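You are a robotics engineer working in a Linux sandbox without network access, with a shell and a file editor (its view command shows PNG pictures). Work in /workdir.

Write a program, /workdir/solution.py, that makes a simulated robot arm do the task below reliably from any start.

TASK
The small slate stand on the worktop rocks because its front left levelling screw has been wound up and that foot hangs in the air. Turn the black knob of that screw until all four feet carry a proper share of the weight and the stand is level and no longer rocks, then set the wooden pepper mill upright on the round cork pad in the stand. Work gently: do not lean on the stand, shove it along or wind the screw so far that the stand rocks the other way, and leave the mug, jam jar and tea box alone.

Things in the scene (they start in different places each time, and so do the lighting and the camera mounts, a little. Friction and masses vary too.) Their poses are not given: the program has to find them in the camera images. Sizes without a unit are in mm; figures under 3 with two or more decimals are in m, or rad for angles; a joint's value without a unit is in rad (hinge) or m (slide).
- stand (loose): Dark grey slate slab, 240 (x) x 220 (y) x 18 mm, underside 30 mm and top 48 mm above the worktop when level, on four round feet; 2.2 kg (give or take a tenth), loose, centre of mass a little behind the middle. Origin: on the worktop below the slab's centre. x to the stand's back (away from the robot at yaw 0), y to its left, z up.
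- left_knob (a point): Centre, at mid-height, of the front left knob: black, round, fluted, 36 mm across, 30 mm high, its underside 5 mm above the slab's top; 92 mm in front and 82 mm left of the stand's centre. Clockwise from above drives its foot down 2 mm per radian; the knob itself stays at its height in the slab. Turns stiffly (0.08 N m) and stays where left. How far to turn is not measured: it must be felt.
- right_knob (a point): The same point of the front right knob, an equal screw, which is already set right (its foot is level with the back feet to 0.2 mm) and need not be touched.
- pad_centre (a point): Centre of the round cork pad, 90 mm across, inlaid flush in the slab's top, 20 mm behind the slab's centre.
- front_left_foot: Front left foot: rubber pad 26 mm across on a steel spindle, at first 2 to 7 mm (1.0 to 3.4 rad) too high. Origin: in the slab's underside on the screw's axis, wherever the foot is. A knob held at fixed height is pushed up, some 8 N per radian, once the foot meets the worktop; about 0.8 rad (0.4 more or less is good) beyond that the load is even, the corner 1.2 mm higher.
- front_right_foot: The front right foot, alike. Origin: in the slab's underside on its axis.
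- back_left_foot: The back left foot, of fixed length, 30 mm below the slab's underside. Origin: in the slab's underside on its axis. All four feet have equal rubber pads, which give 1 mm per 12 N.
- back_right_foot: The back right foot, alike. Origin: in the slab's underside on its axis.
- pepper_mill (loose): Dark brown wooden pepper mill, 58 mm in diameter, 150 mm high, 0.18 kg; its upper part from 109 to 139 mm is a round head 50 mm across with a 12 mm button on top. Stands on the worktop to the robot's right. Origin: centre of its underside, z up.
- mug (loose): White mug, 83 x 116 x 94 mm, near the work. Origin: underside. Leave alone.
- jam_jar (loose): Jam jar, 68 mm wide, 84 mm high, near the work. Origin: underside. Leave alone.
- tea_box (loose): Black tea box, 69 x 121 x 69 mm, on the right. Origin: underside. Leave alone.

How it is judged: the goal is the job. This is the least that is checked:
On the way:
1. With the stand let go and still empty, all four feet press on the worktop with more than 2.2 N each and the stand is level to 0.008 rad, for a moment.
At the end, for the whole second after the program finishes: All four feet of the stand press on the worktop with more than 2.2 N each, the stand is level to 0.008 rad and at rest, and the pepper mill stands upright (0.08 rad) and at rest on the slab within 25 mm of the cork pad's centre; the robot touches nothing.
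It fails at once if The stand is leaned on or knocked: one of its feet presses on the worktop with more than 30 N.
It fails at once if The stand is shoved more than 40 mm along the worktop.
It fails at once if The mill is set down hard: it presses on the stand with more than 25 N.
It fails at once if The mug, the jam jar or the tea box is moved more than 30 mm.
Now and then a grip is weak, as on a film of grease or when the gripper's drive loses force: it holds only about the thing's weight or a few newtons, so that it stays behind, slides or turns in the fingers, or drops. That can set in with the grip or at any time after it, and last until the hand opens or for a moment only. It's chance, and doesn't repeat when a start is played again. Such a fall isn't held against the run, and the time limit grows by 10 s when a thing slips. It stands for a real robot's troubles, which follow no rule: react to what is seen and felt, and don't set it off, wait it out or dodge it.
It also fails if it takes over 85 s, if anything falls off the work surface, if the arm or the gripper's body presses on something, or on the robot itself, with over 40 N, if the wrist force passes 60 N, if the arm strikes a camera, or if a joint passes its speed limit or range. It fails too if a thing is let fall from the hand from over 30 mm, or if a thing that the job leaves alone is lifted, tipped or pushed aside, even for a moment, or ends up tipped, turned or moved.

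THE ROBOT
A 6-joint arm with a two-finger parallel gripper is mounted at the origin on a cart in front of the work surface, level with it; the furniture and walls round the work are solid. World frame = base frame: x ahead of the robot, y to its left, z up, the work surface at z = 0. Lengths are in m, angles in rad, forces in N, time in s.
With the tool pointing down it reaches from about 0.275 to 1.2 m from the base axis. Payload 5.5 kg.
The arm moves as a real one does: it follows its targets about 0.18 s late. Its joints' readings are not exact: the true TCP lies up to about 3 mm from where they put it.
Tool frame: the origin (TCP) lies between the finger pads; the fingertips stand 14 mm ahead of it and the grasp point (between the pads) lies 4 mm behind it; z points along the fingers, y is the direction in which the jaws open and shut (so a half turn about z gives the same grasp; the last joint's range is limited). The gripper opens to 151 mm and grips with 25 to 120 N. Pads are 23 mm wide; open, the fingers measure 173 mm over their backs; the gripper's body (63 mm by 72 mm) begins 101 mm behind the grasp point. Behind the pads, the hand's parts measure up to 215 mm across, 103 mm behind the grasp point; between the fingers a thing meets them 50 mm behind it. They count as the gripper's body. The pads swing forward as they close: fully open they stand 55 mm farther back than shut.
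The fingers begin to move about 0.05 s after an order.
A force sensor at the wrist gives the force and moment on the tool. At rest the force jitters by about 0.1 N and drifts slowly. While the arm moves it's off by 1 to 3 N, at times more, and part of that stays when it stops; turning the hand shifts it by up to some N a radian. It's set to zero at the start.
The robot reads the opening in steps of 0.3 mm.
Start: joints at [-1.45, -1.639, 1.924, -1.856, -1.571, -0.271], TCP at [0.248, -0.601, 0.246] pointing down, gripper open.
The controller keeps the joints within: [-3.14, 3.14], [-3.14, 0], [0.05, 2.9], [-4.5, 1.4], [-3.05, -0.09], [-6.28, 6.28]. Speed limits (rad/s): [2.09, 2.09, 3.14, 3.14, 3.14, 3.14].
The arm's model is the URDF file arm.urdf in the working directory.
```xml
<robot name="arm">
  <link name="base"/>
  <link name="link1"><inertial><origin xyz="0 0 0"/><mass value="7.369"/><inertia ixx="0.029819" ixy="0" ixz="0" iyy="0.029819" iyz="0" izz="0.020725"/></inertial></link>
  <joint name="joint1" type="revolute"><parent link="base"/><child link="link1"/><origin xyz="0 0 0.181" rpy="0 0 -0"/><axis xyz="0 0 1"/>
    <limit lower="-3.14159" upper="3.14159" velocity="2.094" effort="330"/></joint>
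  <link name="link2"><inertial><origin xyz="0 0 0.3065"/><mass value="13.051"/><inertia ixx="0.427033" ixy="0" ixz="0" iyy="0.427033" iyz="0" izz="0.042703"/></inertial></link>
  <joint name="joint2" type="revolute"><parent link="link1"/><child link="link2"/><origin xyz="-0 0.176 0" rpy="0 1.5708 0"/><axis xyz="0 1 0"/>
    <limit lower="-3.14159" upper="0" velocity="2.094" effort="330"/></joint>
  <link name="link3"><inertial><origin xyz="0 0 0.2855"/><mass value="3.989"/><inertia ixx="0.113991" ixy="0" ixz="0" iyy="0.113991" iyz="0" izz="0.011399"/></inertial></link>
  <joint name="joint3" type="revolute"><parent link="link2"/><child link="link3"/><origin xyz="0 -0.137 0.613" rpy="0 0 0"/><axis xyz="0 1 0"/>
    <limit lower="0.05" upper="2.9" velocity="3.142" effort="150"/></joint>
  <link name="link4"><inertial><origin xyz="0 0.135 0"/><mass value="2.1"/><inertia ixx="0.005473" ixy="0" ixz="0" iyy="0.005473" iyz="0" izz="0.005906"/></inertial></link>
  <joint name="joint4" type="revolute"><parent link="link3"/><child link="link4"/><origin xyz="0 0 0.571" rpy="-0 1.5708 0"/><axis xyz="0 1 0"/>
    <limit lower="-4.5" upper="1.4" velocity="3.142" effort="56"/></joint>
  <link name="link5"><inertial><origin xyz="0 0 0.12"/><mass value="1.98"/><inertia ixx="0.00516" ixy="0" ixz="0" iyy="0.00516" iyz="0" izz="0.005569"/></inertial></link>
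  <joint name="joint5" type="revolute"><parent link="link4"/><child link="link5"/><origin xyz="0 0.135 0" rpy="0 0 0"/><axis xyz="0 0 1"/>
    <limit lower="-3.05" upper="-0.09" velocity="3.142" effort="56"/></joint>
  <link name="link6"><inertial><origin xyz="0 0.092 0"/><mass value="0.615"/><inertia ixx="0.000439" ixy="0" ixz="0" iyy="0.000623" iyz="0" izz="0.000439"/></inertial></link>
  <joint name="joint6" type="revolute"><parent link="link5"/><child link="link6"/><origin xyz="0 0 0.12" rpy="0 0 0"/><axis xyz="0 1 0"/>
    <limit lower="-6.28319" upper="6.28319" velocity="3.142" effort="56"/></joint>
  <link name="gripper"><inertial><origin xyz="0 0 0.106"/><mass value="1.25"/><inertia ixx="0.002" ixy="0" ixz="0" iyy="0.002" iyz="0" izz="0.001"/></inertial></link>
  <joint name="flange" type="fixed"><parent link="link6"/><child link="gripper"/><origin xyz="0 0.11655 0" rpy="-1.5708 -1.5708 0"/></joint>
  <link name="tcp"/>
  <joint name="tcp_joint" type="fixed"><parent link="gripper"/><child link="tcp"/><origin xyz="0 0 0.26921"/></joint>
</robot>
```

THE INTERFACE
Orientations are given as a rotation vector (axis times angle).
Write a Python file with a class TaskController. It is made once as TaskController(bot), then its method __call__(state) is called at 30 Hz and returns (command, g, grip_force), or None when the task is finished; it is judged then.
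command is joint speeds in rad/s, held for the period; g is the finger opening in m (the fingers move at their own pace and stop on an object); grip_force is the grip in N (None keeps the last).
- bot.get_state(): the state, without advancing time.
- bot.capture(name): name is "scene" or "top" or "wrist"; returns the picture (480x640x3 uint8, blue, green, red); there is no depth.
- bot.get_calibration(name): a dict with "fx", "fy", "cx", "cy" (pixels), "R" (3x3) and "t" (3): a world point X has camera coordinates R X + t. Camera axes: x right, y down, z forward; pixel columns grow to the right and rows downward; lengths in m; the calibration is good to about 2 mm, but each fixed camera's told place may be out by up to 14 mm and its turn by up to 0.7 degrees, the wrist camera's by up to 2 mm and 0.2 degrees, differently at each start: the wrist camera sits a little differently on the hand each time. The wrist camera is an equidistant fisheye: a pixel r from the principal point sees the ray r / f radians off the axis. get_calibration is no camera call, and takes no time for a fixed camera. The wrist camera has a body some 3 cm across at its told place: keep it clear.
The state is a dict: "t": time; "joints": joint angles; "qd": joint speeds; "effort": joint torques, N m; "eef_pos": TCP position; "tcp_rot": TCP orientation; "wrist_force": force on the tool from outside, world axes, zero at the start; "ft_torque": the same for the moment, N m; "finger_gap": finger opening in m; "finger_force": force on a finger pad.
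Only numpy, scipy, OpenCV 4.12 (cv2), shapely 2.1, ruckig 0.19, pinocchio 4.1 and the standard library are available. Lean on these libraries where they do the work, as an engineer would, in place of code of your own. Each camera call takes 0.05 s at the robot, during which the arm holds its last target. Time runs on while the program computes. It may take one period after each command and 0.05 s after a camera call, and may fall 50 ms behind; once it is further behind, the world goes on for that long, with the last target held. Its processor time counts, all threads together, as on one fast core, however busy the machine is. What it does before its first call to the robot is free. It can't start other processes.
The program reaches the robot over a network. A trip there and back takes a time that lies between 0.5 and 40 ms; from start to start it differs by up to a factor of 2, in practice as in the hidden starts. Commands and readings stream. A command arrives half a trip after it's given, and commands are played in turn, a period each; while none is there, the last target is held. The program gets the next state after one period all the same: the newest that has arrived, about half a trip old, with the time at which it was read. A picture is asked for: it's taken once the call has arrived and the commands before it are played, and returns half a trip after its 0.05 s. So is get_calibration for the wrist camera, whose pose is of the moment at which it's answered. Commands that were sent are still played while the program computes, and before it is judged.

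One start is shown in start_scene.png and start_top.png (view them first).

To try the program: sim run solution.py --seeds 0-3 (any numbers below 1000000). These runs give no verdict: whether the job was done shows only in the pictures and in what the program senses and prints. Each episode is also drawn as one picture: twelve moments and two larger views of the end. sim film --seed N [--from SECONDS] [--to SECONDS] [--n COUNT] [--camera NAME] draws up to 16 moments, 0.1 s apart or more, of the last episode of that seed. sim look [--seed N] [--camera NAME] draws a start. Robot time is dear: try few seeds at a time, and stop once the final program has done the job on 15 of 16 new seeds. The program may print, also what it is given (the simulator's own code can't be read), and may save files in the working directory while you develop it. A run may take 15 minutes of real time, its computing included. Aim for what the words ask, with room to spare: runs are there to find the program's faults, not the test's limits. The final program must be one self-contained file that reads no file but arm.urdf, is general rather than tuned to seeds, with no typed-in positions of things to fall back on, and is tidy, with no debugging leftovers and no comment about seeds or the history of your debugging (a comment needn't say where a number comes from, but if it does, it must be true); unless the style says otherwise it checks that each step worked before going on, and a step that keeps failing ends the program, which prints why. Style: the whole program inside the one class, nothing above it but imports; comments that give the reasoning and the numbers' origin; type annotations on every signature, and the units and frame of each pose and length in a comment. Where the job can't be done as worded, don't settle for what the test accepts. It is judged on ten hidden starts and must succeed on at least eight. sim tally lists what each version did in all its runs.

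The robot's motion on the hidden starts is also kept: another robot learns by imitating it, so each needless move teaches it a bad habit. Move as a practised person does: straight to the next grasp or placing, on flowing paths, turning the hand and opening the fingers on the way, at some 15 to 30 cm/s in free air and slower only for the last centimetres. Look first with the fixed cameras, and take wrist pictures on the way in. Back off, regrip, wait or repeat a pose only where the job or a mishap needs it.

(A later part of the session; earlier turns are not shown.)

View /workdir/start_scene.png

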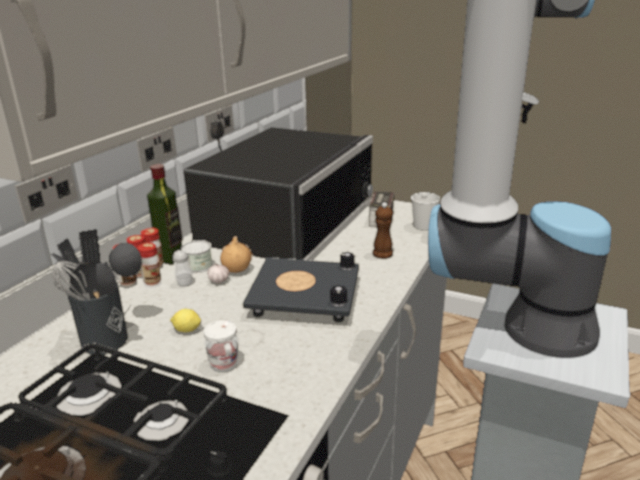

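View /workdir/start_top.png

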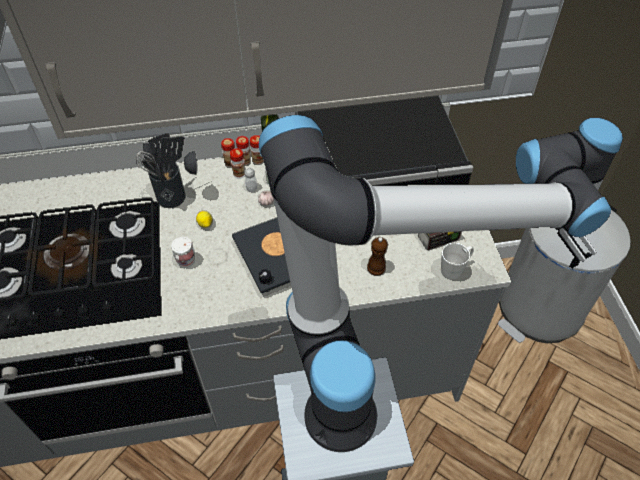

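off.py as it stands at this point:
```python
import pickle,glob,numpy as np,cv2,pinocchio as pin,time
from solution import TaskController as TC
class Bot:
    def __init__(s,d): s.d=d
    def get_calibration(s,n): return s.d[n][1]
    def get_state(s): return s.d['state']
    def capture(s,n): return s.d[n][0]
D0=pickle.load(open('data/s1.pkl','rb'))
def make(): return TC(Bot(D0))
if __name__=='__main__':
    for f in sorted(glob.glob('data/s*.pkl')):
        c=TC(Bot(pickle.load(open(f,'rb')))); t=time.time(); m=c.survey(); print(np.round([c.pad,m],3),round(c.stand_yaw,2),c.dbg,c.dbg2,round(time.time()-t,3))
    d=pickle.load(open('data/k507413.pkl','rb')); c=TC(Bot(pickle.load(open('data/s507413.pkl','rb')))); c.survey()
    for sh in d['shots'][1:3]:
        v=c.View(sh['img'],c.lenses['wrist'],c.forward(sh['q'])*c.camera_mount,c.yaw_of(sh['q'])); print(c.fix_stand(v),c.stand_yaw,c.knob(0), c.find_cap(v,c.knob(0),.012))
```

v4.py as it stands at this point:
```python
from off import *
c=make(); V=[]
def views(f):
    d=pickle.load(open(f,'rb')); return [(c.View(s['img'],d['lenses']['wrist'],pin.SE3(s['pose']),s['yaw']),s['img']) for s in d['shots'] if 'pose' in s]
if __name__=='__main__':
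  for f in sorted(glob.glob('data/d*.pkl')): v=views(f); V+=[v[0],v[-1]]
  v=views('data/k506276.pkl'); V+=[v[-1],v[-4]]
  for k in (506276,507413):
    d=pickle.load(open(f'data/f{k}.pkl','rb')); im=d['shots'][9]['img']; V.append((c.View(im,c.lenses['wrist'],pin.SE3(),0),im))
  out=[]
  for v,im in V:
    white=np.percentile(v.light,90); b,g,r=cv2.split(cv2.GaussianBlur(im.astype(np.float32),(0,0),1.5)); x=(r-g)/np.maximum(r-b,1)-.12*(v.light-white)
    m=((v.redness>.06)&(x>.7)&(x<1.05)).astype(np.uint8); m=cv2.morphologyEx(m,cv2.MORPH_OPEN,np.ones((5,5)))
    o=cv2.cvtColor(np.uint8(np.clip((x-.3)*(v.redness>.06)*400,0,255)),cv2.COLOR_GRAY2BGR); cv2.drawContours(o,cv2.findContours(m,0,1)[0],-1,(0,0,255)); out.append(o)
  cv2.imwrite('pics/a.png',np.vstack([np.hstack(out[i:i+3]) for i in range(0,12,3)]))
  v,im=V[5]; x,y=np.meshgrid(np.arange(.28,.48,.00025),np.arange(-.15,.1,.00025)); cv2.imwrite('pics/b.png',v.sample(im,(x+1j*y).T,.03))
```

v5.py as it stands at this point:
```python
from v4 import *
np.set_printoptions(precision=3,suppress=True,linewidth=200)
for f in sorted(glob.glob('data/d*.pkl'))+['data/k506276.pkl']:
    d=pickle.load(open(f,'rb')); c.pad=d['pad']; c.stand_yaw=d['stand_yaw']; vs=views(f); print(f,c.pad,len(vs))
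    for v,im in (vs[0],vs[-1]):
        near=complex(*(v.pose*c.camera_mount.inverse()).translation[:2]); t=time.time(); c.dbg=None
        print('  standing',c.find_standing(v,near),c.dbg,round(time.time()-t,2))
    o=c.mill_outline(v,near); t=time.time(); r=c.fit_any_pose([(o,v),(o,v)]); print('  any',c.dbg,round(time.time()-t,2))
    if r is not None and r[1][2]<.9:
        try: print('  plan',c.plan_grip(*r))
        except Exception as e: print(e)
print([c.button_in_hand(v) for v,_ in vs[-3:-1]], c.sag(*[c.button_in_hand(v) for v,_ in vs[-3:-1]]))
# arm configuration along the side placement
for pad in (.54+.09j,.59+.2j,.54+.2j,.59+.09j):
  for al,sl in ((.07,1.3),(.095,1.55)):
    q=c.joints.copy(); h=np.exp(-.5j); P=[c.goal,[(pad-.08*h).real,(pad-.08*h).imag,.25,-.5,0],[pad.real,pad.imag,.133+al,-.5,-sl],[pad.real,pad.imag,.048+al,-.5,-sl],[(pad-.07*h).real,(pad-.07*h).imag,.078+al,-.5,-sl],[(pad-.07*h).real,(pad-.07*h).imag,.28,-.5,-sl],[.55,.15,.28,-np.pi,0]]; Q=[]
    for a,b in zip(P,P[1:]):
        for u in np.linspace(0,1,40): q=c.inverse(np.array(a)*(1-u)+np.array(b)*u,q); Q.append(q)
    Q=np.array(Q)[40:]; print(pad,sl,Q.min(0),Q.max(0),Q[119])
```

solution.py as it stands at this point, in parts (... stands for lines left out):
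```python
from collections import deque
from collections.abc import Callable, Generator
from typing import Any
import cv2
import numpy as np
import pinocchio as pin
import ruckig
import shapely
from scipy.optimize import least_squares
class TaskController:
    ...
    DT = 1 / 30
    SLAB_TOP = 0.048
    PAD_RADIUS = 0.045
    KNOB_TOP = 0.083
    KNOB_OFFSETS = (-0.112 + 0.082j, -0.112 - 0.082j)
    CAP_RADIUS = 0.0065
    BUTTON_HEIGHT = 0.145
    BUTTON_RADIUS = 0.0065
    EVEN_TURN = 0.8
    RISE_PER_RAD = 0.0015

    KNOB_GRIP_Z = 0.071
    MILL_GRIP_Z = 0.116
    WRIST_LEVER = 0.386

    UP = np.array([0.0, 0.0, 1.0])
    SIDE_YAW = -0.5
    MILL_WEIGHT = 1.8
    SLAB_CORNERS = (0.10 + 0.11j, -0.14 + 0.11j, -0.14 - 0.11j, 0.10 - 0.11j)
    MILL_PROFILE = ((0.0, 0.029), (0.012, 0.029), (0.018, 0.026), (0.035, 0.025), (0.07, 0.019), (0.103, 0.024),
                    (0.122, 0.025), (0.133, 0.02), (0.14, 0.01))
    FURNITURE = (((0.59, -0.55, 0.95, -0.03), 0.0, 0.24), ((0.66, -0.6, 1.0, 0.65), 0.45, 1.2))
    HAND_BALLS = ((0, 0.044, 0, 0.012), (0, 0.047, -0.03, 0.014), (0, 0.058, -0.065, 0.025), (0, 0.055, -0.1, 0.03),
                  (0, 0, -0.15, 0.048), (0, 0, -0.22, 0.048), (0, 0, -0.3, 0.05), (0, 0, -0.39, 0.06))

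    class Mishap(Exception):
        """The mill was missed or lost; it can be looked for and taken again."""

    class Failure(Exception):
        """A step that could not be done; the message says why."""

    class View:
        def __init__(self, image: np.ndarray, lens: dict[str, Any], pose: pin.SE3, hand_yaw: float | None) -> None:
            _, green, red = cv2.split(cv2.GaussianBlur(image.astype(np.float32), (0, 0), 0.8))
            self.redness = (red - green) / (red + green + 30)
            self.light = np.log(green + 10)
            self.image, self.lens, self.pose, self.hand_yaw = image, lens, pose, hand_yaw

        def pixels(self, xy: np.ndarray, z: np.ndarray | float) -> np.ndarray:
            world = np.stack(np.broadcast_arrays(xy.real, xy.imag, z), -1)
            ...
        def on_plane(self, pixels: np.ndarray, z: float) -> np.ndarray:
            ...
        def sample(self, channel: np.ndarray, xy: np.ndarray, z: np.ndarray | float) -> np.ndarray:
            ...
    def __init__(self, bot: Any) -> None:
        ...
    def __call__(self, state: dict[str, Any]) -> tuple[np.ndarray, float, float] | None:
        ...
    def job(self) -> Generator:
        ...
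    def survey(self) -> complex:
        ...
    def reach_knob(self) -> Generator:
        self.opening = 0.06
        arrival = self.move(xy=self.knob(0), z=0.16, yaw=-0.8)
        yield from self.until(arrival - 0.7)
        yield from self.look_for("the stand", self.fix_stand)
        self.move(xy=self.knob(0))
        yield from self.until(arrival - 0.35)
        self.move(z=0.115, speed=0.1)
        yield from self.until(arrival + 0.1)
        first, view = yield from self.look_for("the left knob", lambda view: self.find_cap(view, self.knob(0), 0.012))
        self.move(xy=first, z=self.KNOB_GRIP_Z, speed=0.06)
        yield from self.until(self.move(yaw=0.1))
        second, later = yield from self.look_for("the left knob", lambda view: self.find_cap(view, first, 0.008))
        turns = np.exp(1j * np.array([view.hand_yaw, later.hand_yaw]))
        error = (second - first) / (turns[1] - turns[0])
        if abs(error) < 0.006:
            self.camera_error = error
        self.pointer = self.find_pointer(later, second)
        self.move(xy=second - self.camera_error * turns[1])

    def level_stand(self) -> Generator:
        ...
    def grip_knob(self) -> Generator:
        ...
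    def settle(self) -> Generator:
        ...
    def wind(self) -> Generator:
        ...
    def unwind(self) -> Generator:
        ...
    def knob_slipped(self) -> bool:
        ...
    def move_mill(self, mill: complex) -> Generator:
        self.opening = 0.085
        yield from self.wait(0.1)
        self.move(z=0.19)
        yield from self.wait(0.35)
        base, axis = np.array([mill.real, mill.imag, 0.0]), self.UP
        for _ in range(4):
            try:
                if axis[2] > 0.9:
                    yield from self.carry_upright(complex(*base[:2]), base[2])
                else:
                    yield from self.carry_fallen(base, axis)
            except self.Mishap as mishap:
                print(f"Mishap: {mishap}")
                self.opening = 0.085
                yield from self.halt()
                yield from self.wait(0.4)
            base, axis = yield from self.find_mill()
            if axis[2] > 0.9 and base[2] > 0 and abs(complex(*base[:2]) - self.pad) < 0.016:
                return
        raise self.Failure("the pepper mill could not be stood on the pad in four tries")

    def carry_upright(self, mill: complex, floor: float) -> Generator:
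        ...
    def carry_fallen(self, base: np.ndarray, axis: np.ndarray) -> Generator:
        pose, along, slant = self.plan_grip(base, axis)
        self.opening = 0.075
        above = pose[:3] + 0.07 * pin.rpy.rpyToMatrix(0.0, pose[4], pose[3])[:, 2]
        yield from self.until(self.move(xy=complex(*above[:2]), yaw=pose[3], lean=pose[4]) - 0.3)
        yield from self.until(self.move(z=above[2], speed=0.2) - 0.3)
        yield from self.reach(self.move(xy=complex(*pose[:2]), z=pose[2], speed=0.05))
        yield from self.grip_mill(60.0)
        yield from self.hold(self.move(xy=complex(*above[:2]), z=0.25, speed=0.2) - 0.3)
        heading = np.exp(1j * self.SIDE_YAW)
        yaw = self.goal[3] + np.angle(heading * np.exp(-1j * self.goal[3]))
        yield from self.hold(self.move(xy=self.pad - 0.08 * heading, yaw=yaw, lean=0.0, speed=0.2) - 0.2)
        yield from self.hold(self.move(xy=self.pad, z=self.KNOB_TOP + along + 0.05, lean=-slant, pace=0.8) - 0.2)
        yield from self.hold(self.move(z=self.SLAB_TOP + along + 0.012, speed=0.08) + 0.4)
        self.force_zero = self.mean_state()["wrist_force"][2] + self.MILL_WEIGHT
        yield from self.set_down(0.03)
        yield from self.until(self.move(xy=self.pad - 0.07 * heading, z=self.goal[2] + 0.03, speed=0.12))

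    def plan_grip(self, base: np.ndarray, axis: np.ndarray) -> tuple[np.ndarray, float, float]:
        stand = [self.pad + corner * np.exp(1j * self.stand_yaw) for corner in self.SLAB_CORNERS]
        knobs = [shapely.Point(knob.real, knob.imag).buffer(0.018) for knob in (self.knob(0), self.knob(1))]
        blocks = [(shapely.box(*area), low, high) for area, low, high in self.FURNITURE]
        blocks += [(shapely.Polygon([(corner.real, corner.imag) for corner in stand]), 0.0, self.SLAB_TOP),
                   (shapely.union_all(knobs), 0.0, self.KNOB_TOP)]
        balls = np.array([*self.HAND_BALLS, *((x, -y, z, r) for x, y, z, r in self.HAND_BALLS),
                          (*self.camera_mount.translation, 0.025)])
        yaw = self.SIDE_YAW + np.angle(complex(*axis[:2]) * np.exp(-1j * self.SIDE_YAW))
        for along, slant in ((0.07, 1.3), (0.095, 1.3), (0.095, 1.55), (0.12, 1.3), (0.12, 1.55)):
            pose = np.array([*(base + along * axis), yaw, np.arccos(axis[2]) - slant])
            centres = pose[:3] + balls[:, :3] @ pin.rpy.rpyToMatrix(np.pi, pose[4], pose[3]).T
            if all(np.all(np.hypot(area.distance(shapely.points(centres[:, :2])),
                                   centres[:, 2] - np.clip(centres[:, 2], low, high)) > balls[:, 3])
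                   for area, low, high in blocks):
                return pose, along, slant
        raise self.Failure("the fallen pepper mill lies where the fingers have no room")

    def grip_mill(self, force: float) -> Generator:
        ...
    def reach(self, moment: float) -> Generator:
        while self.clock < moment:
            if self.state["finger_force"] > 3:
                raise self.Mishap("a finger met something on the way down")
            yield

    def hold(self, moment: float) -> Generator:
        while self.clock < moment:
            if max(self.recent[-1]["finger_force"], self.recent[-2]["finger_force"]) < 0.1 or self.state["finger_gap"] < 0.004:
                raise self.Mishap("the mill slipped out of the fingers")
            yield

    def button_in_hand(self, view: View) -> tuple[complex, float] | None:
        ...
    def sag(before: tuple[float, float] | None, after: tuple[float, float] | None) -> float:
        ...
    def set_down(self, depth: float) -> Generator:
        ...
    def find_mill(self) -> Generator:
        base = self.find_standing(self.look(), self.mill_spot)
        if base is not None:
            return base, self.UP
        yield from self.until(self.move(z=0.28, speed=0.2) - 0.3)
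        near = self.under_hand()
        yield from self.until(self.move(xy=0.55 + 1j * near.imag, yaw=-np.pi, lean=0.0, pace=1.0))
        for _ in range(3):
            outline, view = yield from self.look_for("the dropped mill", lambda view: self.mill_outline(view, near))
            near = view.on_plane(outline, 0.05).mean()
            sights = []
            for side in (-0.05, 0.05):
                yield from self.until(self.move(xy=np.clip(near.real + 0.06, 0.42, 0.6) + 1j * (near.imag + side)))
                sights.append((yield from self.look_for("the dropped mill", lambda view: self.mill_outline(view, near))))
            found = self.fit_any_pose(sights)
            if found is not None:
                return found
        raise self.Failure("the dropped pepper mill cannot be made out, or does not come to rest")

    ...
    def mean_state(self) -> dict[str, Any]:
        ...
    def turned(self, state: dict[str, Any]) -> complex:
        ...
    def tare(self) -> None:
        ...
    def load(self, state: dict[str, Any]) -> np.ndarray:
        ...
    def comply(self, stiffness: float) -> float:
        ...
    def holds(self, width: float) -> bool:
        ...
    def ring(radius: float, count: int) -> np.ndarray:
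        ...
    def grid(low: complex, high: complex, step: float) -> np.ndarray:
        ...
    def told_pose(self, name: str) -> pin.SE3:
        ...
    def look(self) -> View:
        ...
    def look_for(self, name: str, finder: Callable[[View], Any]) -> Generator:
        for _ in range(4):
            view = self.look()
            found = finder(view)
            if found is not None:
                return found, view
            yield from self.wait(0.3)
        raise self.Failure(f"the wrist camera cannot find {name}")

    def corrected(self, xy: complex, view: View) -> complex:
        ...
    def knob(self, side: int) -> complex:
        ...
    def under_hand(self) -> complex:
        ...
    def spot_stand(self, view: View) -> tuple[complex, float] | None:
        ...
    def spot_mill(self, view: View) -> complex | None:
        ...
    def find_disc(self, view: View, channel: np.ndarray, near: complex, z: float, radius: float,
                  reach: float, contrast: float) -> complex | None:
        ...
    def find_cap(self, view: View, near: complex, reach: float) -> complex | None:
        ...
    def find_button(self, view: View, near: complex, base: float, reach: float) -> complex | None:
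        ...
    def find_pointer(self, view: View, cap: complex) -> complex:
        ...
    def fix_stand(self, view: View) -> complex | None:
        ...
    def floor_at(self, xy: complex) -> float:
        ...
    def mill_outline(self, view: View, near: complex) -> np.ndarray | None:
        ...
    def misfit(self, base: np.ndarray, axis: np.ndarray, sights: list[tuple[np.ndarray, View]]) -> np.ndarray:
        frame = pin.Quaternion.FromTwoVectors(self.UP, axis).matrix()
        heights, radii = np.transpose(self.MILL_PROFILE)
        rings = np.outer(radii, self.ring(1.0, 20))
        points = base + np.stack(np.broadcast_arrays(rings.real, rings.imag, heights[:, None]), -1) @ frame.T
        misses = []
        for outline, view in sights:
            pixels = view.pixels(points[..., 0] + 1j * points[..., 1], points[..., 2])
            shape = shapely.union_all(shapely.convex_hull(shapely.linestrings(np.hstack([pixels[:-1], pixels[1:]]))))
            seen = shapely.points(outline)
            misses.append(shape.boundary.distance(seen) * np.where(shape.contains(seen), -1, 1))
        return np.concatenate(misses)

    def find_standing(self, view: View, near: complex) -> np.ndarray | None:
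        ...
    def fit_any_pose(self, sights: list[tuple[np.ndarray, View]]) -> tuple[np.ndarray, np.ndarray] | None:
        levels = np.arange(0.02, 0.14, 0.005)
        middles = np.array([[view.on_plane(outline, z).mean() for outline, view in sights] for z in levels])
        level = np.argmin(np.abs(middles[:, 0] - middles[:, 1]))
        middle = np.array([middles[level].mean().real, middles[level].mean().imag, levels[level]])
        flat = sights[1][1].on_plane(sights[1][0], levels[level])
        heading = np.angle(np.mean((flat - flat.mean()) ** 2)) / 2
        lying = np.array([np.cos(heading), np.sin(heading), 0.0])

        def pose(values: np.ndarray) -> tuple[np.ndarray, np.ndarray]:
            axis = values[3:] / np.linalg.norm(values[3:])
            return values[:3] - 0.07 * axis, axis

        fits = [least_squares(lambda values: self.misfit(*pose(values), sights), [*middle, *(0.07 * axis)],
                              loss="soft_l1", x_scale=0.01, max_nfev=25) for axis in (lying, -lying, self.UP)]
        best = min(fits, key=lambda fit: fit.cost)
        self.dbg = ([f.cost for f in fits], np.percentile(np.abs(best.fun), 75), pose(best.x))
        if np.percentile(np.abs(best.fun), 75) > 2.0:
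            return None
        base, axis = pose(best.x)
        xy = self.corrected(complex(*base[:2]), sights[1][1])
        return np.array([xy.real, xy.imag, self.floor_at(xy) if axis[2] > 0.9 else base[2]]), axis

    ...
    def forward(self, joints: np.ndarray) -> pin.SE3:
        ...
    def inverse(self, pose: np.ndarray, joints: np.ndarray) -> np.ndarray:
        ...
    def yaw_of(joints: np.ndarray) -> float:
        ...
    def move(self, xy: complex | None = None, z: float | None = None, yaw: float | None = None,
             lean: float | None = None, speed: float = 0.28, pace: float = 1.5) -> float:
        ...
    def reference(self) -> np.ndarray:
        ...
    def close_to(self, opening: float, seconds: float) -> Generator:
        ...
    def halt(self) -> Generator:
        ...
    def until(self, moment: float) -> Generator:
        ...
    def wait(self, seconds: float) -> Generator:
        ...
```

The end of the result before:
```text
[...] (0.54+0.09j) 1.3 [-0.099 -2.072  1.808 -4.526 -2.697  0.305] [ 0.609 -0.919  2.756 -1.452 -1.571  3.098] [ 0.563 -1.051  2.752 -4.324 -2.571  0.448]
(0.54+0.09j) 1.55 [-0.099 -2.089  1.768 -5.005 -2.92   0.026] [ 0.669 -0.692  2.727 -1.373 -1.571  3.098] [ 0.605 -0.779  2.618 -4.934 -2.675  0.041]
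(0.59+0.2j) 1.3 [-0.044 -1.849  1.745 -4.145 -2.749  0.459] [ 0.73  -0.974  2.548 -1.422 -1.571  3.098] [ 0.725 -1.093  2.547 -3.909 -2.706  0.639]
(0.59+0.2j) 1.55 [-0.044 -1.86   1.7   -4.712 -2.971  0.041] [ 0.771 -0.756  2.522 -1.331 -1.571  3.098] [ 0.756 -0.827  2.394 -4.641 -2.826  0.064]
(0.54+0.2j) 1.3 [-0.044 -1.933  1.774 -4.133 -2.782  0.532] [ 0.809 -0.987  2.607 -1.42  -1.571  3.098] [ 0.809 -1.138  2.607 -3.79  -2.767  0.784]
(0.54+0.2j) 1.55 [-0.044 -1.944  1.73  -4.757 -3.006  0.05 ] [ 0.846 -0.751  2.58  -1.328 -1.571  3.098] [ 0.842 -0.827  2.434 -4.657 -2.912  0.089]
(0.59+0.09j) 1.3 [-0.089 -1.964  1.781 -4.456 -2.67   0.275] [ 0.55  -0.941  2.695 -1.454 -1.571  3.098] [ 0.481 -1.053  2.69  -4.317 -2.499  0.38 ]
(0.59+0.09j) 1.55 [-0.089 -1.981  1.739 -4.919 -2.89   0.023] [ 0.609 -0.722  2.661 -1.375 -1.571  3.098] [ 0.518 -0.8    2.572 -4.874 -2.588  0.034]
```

```bash
cd /workdir; cat > v6.py <<'E'
from off import *
np.set_printoptions(precision=2,suppress=True,linewidth=200); c=make()
for sl in (1.2,1.3,1.4):
 for hd in (-.1,-.3,-.5,-.7,-.9):
  Q=[]
  for pad in (.54+.08j,.6+.2j,.54+.2j,.6+.08j):
   for al in (.07,.12):
    q=c.joints.copy(); h=np.exp(1j*hd); P=[c.goal,[(pad-.08*h).real,(pad-.08*h).imag,.25,hd,0],[pad.real,pad.imag,.133+al,hd,-sl],[pad.real,pad.imag,.048+al,hd,-sl],[(pad-.07*h).real,(pad-.07*h).imag,.078+al,hd,-sl],[(pad-.07*h).real,(pad-.07*h).imag,.28,hd,-sl],[.55,.15,.28,-np.pi,0]]
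    for i,(a,b) in enumerate(zip(P,P[1:])):
        for u in np.linspace(0,1,25):
            q=c.inverse(np.array(a)*(1-u)+np.array(b)*u,q)
            if i: Q.append(q)
  Q=np.array(Q); print(sl,hd,Q.min(0),Q.max(0))
E
python v6.py
```

```text
1.2 -0.1 [ -590.07 -1130.64  -260.4   -963.32  -352.03  -287.8 ] [ 21.82 187.59 436.34 713.08  16.59 814.02]
1.2 -0.3 [-0.16 -2.2   1.78 -4.65 -2.58  0.13] [ 0.72 -0.97  2.95 -1.48 -1.57  3.1 ]
1.2 -0.5 [-0.12 -2.1   1.76 -4.31 -2.68  0.33] [ 0.78 -1.08  2.79 -1.45 -1.57  3.1 ]
1.2 -0.7 [-0.09 -2.01  1.73 -3.92 -2.77  0.58] [ 0.81 -1.11  2.67 -1.41 -1.57  3.1 ]
1.2 -0.9 [-0.06 -1.93  1.69 -3.43 -2.77  0.84] [ 0.81 -1.17  2.56 -1.37 -1.57  3.1 ]
1.3 -0.1 [  -94.16 -1627.79   -87.91 -6565.59  -654.84  -577.32] [ 804.21 4826.62  646.27 1622.33   54.3   520.68]
1.3 -0.3 [-0.16 -2.21  1.76 -4.94 -2.68  0.1 ] [ 0.75 -0.77  2.93 -1.46 -1.57  3.1 ]
1.3 -0.5 [-0.12 -2.1   1.74 -4.56 -2.78  0.26] [ 0.81 -0.91  2.77 -1.42 -1.57  3.1 ]
1.3 -0.7 [-0.09 -2.01  1.71 -4.17 -2.87  0.48] [ 0.84 -0.98  2.66 -1.38 -1.57  3.1 ]
1.3 -0.9 [-0.06 -1.93  1.67 -3.65 -2.87  0.84] [ 0.83 -1.04  2.55 -1.32 -1.57  3.1 ]
1.4 -0.1 [  -23.31  -871.78   -67.25 -1250.44   -58.36  -735.35] [232.77 362.17 480.64 801.74  47.72 194.84]
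1.4 -0.3 [-0.16 -2.22  1.75 -5.18 -2.77  0.07] [ 0.78 -0.61  2.91 -1.43 -1.57  3.1 ]
1.4 -0.5 [-0.12 -2.11  1.72 -4.79 -2.88  0.17] [ 0.83 -0.77  2.75 -1.38 -1.57  3.1 ]
1.4 -0.7 [-0.09 -2.01  1.69 -4.44 -2.97  0.33] [ 0.85 -0.84  2.64 -1.33 -1.57  3.1 ]
1.4 -0.9 [-0.06 -1.93  1.65 -3.94 -2.97  0.69] [ 0.84 -0.9   2.55 -1.26 -1.57  3.1 ]
```

```bash
cd /workdir; python - <<'E'
t=open('solution.py').read()
def rep(a,b):
    global t
    assert t.count(a)==1,(a,t.count(a)); t=t.replace(a,b)
rep("SIDE_YAW = -0.5","SIDE_YAW = -0.7")
rep('''    class Mishap(Exception):
        """The mill was missed or lost; it can be looked for and taken again."""

    class Failure(Exception):
        """A step that could not be done; the message says why."""
''','''    class Failure(Exception):
        """A step that could not be done; the message says why."""

    class Mishap(Failure):
        """The mill was missed or lost; it can be looked for and taken again."""
''')
rep('raise self.Failure(f"the wrist camera','raise self.Mishap(f"the wrist camera')
a=t.index("        yield from self.until(self.move(xy=complex(*above[:2]), yaw"); b=t.index("        yield from self.hold(self.move(xy=self.pad, z=self.KNOB_TOP + along")
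t=t[:a]+'''        yield from self.until(self.move(xy=min(above[0], 0.48) + 1j * above[1], z=0.2) - 0.3)
        yield from self.until(self.move(yaw=pose[3]) - 0.4)
        yield from self.until(self.move(xy=complex(*above[:2]), lean=pose[4]) - 0.3)
        yield from self.until(self.move(z=above[2], speed=0.2) - 0.3)
        yield from self.reach(self.move(xy=complex(*pose[:2]), z=pose[2], speed=0.05))
        yield from self.grip_mill(60.0)
        yield from self.hold(self.move(xy=complex(*above[:2]), z=0.2, speed=0.2) - 0.3)
        heading = np.exp(1j * self.SIDE_YAW)
        yield from self.hold(self.move(xy=self.pad - 0.08 * heading, lean=0.0, speed=0.2) - 0.5)
        yield from self.hold(self.move(yaw=self.SIDE_YAW) - 0.3)
'''+t[b:]
rep("yaw = self.SIDE_YAW + np.angle(complex(*axis[:2]) * np.exp(-1j * self.SIDE_YAW))","yaw = np.angle(complex(*axis[:2]) * np.exp(1.9j)) - 1.9")
rep("((0.07, 1.3), (0.095, 1.3), (0.095, 1.55), (0.12, 1.3), (0.12, 1.55))","((0.07, 1.3), (0.07, 1.4), (0.095, 1.3), (0.12, 1.3), (0.12, 1.4))")
rep('''        while self.clock < moment:
            if self.state["finger_force"] > 3:''','''        free = self.mean_state()["wrist_force"][2]
        while self.clock < moment:
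            if self.state["wrist_force"][2] - free > 6:''')
rep("        yield from self.until(self.move(yaw=0.1))","        yield from self.reach(self.move(yaw=0.1))")
rep("0.42, 0.6)","0.42, 0.59)")
rep("< 2.5 and","< 3.5 and")
rep("""(9, 9)))
""","""(9, 9)))
        mask = cv2.erode(mask, cv2.getStructuringElement(cv2.MORPH_CROSS, (3, 3)))
""")
rep("        base, axis = np.array([mill.real, mill.imag, 0.0]), self.UP\n","        base, axis = np.array([mill.real, mill.imag, 0.0]), self.UP\n        self.mill_spot = mill\n")
open('solution.py','w').write(t)
E
rm data/r*.pkl 2>/dev/null; cat > drop.txt <<'E'
class TaskController(Logged):
    PREFIX='e'; n=0
    def job(s):
        mill=s.survey(); s.k=int(abs(s.lenses['scene']['t'][0])*1e6)
        s.opening=.085; a=s.move(xy=.5-.05j,z=.22,yaw=-np.pi); yield from s.until(a)
        yield from s.look_for('s',s.fix_stand); s.m0=mill
        yield from s.move_mill(mill); print('done')
    def fit_any_pose(s,x):
        r=Base.fit_any_pose(s,x); print('fit',round(s.state['t'],1),np.round(s.dbg[0]),np.round(s.dbg[1],2),np.round(s.dbg[2],3).tolist()); return r
    def find_standing(s,*x):
        r=Base.find_standing(s,*x); print('standing',round(s.state['t'],1),r,s.dbg); return r
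    def plan_grip(s,*x):
        r=Base.plan_grip(s,*x); print('plan',np.round(r[0],3),r[1:]); return r
    def __call__(s,st):
        r=Logged.__call__(s,st)
        if r and 'hold' in s.where() and s.n<6 and (s.n or (st['eef_pos'][1]-s.m0.imag)/(s.pad.imag-s.m0.imag)>FR[s.k%3]):
            s.n+=1; return r[0],max(r[1],.053),r[2]
        return r
FR=(.1,.35,.55)
E
cat solution.py harness.txt drop.txt > dev.py; sim run dev.py --seeds 20-23
```

```text
seed 20: ran (18.46 s, 1.04 s of it while the program computed)
  peaks (forces smoothed over 0.04 s; joint_speed as a share of its limit): {'wrist_N': 6.9, 'joint_speed': 0.48}
  printed:
    Mishap: the mill slipped out of the fingers
    standing 8.5 None (array([ 0.51764838, -0.00540103]), np.float64(12.701683119390001))
    fit 11.9 [ 156.  241. 1694.] 2.56 [[0.505, 0.004, 0.002], [0.036, -0.998, -0.048]]
    fit 14.3 [ 156.  238. 1676.] 2.62 [[0.505, 0.005, -0.003], [0.032, -0.998, -0.058]]
    fit 16.8 [ 163.  244. 1677.] 2.63 [[0.505, 0.005, 0.001], [0.033, -0.998, -0.06]]
    Giving up: the dropped pepper mill cannot be made out, or does not come to rest
    id 481838 wind 0 pad (0.551+0.121j) yaw 0.01 camerr 0j
seed 21: stopped at 18.84 s: the force at the wrist passed 60 N (18.84 s, 0.58 s of it while the program computed)
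  peaks (forces smoothed over 0.04 s; joint_speed as a share of its limit): {'wrist_N': 62.56, 'joint_speed': 0.48}
  printed:
    Mishap: the mill slipped out of the fingers
    standing 8.9 None (array([ 0.47425165, -0.01773534]), np.float64(28.73459505966867))
    fit 11.5 [184. 110. 110.] 2.02 [[0.518, -0.065, 0.009], [-0.503, 0.863, -0.055]]
    fit 13.9 [185. 104. 185.] 1.97 [[0.517, -0.066, 0.008], [-0.496, 0.866, -0.066]]
    plan [ 4.820e-01 -5.000e-03  3.000e-03 -4.192e+00  3.370e-01] (0.07, 1.3)
    id 479425 wind 0 pad (0.568+0.175j) yaw -0.25 camerr 0j
seed 22: ran (18.11 s, 0.99 s of it while the program computed)
  peaks (forces smoothed over 0.04 s; joint_speed as a share of its limit): {'wrist_N': 4.92, 'joint_speed': 0.48}
  printed:
    Mishap: the mill slipped out of the fingers
    standing 8.2 None (array([ 0.52446223, -0.09091746]), np.float64(17.252416308096784))
    fit 11.5 [ 124.  203. 1706.] 2.16 [[0.527, -0.045, -0.001], [0.105, -0.994, -0.037]]
    fit 14.0 [ 125.  204. 1695.] 2.14 [[0.526, -0.044, 0.002], [0.105, -0.993, -0.054]]
    fit 16.4 [ 125.  205. 1674.] 2.17 [[0.526, -0.044, 0.003], [0.105, -0.993, -0.054]]
    Giving up: the dropped pepper mill cannot be made out, or does not come to rest
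    id 469345 wind 0 pad (0.549+0.097j) yaw 0.15 camerr 0j
seed 23: ran (18.67 s, 0.94 s of it while the program computed)
  peaks (forces smoothed over 0.04 s; joint_speed as a share of its limit): {'wrist_N': 7.11, 'joint_speed': 0.48}
  printed:
    Mishap: the mill slipped out of the fingers
    standing 8.9 None (array([ 0.50528515, -0.06261574]), np.float64(19.787349605031494))
    fit 12.2 [212. 124. 124.] 2.24 [[0.516, -0.013, 0.008], [-0.116, -0.991, -0.059]]
    fit 14.6 [ 211.  125. 1683.] 2.17 [[0.516, -0.013, 0.008], [-0.115, -0.991, -0.07]]
    fit 17.0 [214. 125. 214.] 2.18 [[0.515, -0.012, 0.007], [-0.111, -0.991, -0.07]]
    Giving up: the dropped pepper mill cannot be made out, or does not come to rest
    id 458288 wind 0 pad (0.552+0.113j) yaw -0.13 camerr 0j
seed 20 drawn, picture: /workdir/pics/film_26_20.png
seed 21 drawn, picture: /workdir/pics/film_26_21.png
seed 22 drawn, picture: /workdir/pics/film_26_22.png
seed 23 drawn, picture: /workdir/pics/film_26_23.png
4 run
```

```bash
cd /workdir; cat > v7.py <<'E'
from v4 import *
np.set_printoptions(precision=3,suppress=True,linewidth=200); out=[]
for f in sorted(glob.glob('data/e*.pkl')):
    d=pickle.load(open(f,'rb')); c.pad=d['pad']; c.stand_yaw=d['stand_yaw']; vs=views(f)[-2:]
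    near=complex(*vs[0][0].pose.translation[:2]); S=[(c.mill_outline(v,near),v) for v,_ in vs]; c.fit_any_pose(S); print(f,c.dbg); base,axis=c.dbg[2]; row=[]
    for (o,v),(_,im) in zip(S,vs):
        im=cv2.resize(im,None,fx=4,fy=4,interpolation=cv2.INTER_CUBIC); fr=pin.Quaternion.FromTwoVectors(c.UP,axis).matrix()
        for h,r in c.MILL_PROFILE:
            R=c.ring(r,30); P=base+np.c_[R.real,R.imag,np.full(30,h)]@fr.T; cv2.polylines(im,[np.int32(v.pixels(P[:,0]+1j*P[:,1],P[:,2])*4+2)],True,(0,255,0))
        for p in o: cv2.circle(im,tuple(np.int32(p*4+2)),2,(255,255,0),-1)
        m=np.int32(o.mean(0)*4); row.append(im[m[1]-230:m[1]+230,m[0]-300:m[0]+300])
    out.append(np.hstack(row))
cv2.imwrite('pics/a.png',np.vstack(out))
E
python v7.py
```

View /workdir/pics/a.png

```text
data/e458288.pkl ([np.float64(213.6831465388911), np.float64(125.1369082084862), np.float64(213.68479318835736)], np.float64(2.1807946808657253), (array([ 0.515, -0.012,  0.007]), array([-0.111, -0.991, -0.07 ])))
data/e469345.pkl ([np.float64(124.86246067165158), np.float64(205.2451575517952), np.float64(1674.0072368524393)], np.float64(2.170577680968073), (array([ 0.526, -0.044,  0.003]), array([ 0.105, -0.993, -0.054])))
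data/e479425.pkl ([np.float64(184.59844828418622), np.float64(104.11236102145695), np.float64(184.59844828425116)], np.float64(1.9699387254630438), (array([ 0.517, -0.066,  0.008]), array([-0.496,  0.866, -0.066])))
data/e481838.pkl ([np.float64(163.3106573207366), np.float64(244.33692757205898), np.float64(1676.740748055547)], np.float64(2.6272771176203635), (array([0.505, 0.005, 0.001]), array([ 0.033, -0.998, -0.06 ])))
```

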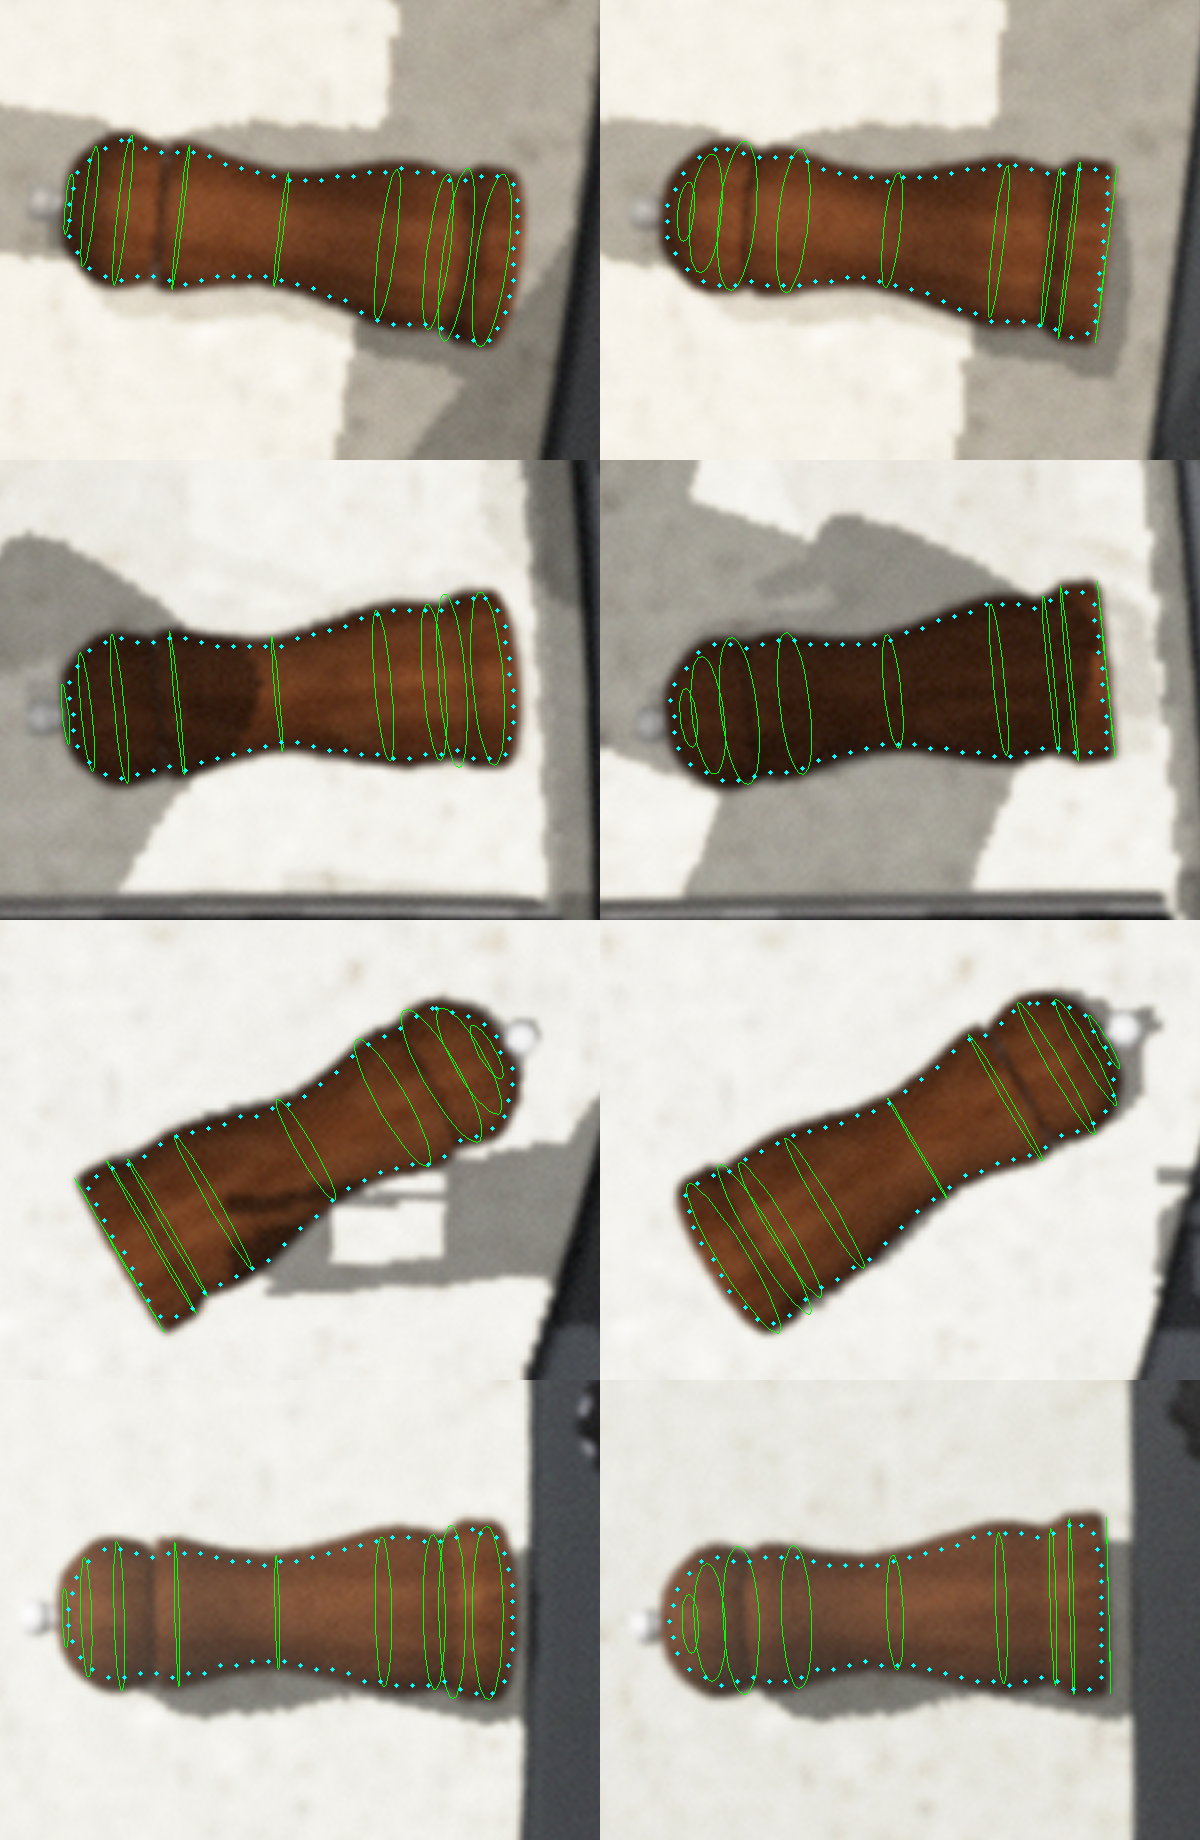

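```bash
cd /workdir; python - <<'E'
t=open('solution.py').read()
def rep(a,b):
    global t
    assert t.count(a)==1,(a,t.count(a)); t=t.replace(a,b)
rep("        mask = cv2.erode(mask, cv2.getStructuringElement(cv2.MORPH_CROSS, (3, 3)))\n","")
rep("        return np.concatenate(misses)\n","        misses = np.concatenate(misses)\n        return misses - np.clip(misses.mean(), -2.5, 1.0)\n")
rep("(0.035, 0.025), (0.07, 0.019), (0.103, 0.024)","(0.035, 0.026), (0.074, 0.018), (0.103, 0.024)")
rep("< 3.5 and","< 2.5 and")
rep("self.floor_at(xy) if axis[2] > 0.9 else base[2]]), axis","height]), axis")
rep("        return np.array([xy.real, xy.imag, height","        height = self.floor_at(xy) if axis[2] > 0.9 else max(base[2], 0.027 * np.hypot(*axis[:2]), 0.025 - 0.122 * axis[2])\n        return np.array([xy.real, xy.imag, height")
open('solution.py','w').write(t)
E
python v7.py; python v5.py | grep standing
```

```text
data/e458288.pkl ([np.float64(22.451325660481764), np.float64(22.451325668192464), np.float64(165.9099580245122)], np.float64(0.7088964165817477), (array([ 0.514, -0.013,  0.025]), array([-0.11 , -0.993, -0.029])))
data/e469345.pkl ([np.float64(19.69105858238117), np.float64(19.169508806314443), np.float64(1694.9640094893743)], np.float64(0.6610825022197386), (array([ 0.525, -0.045,  0.023]), array([ 0.104, -0.994, -0.033])))
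data/e479425.pkl ([np.float64(151.03991195361115), np.float64(17.758937480575707), np.float64(151.03993441685674)], np.float64(0.6846764687790394), (array([ 0.516, -0.066,  0.02 ]), array([-0.496,  0.868, -0.006])))
data/e481838.pkl ([np.float64(26.268674735807323), np.float64(26.268674738814738), np.float64(1682.7433156134243)], np.float64(0.7715515380457663), (array([0.503, 0.004, 0.028]), array([ 0.03 , -0.998, -0.053])))
  standing [ 0.469 -0.253  0.   ] (array([ 0.469, -0.253]), np.float64(1.1537494203699086)) 0.02
  standing None (array([0.545, 0.198]), np.float64(21.19221526413837)) 0.03
  standing [ 0.49  -0.184  0.   ] (array([ 0.49 , -0.184]), np.float64(1.018031028086566)) 0.02
  standing [0.534 0.002 0.048] (array([0.534, 0.002]), np.float64(1.0742002494882281)) 0.03
  standing [ 0.491 -0.297  0.   ] (array([ 0.491, -0.297]), np.float64(0.6605600931630345)) 0.02
  standing None (array([0.402, 0.044]), np.float64(20.16846975488297)) 0.02
  standing [ 0.429 -0.164  0.   ] (array([ 0.429, -0.164]), np.float64(1.2562750679353458)) 0.03
  standing None (array([0.574, 0.26 ]), np.float64(14.588175879420776)) 0.02
  standing None (array([0.579, 0.566]), np.float64(12.895589855297132)) 0.02
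  standing [0.567 0.182 0.048] (array([0.567, 0.182]), np.float64(0.6228766980948741)) 0.01
```

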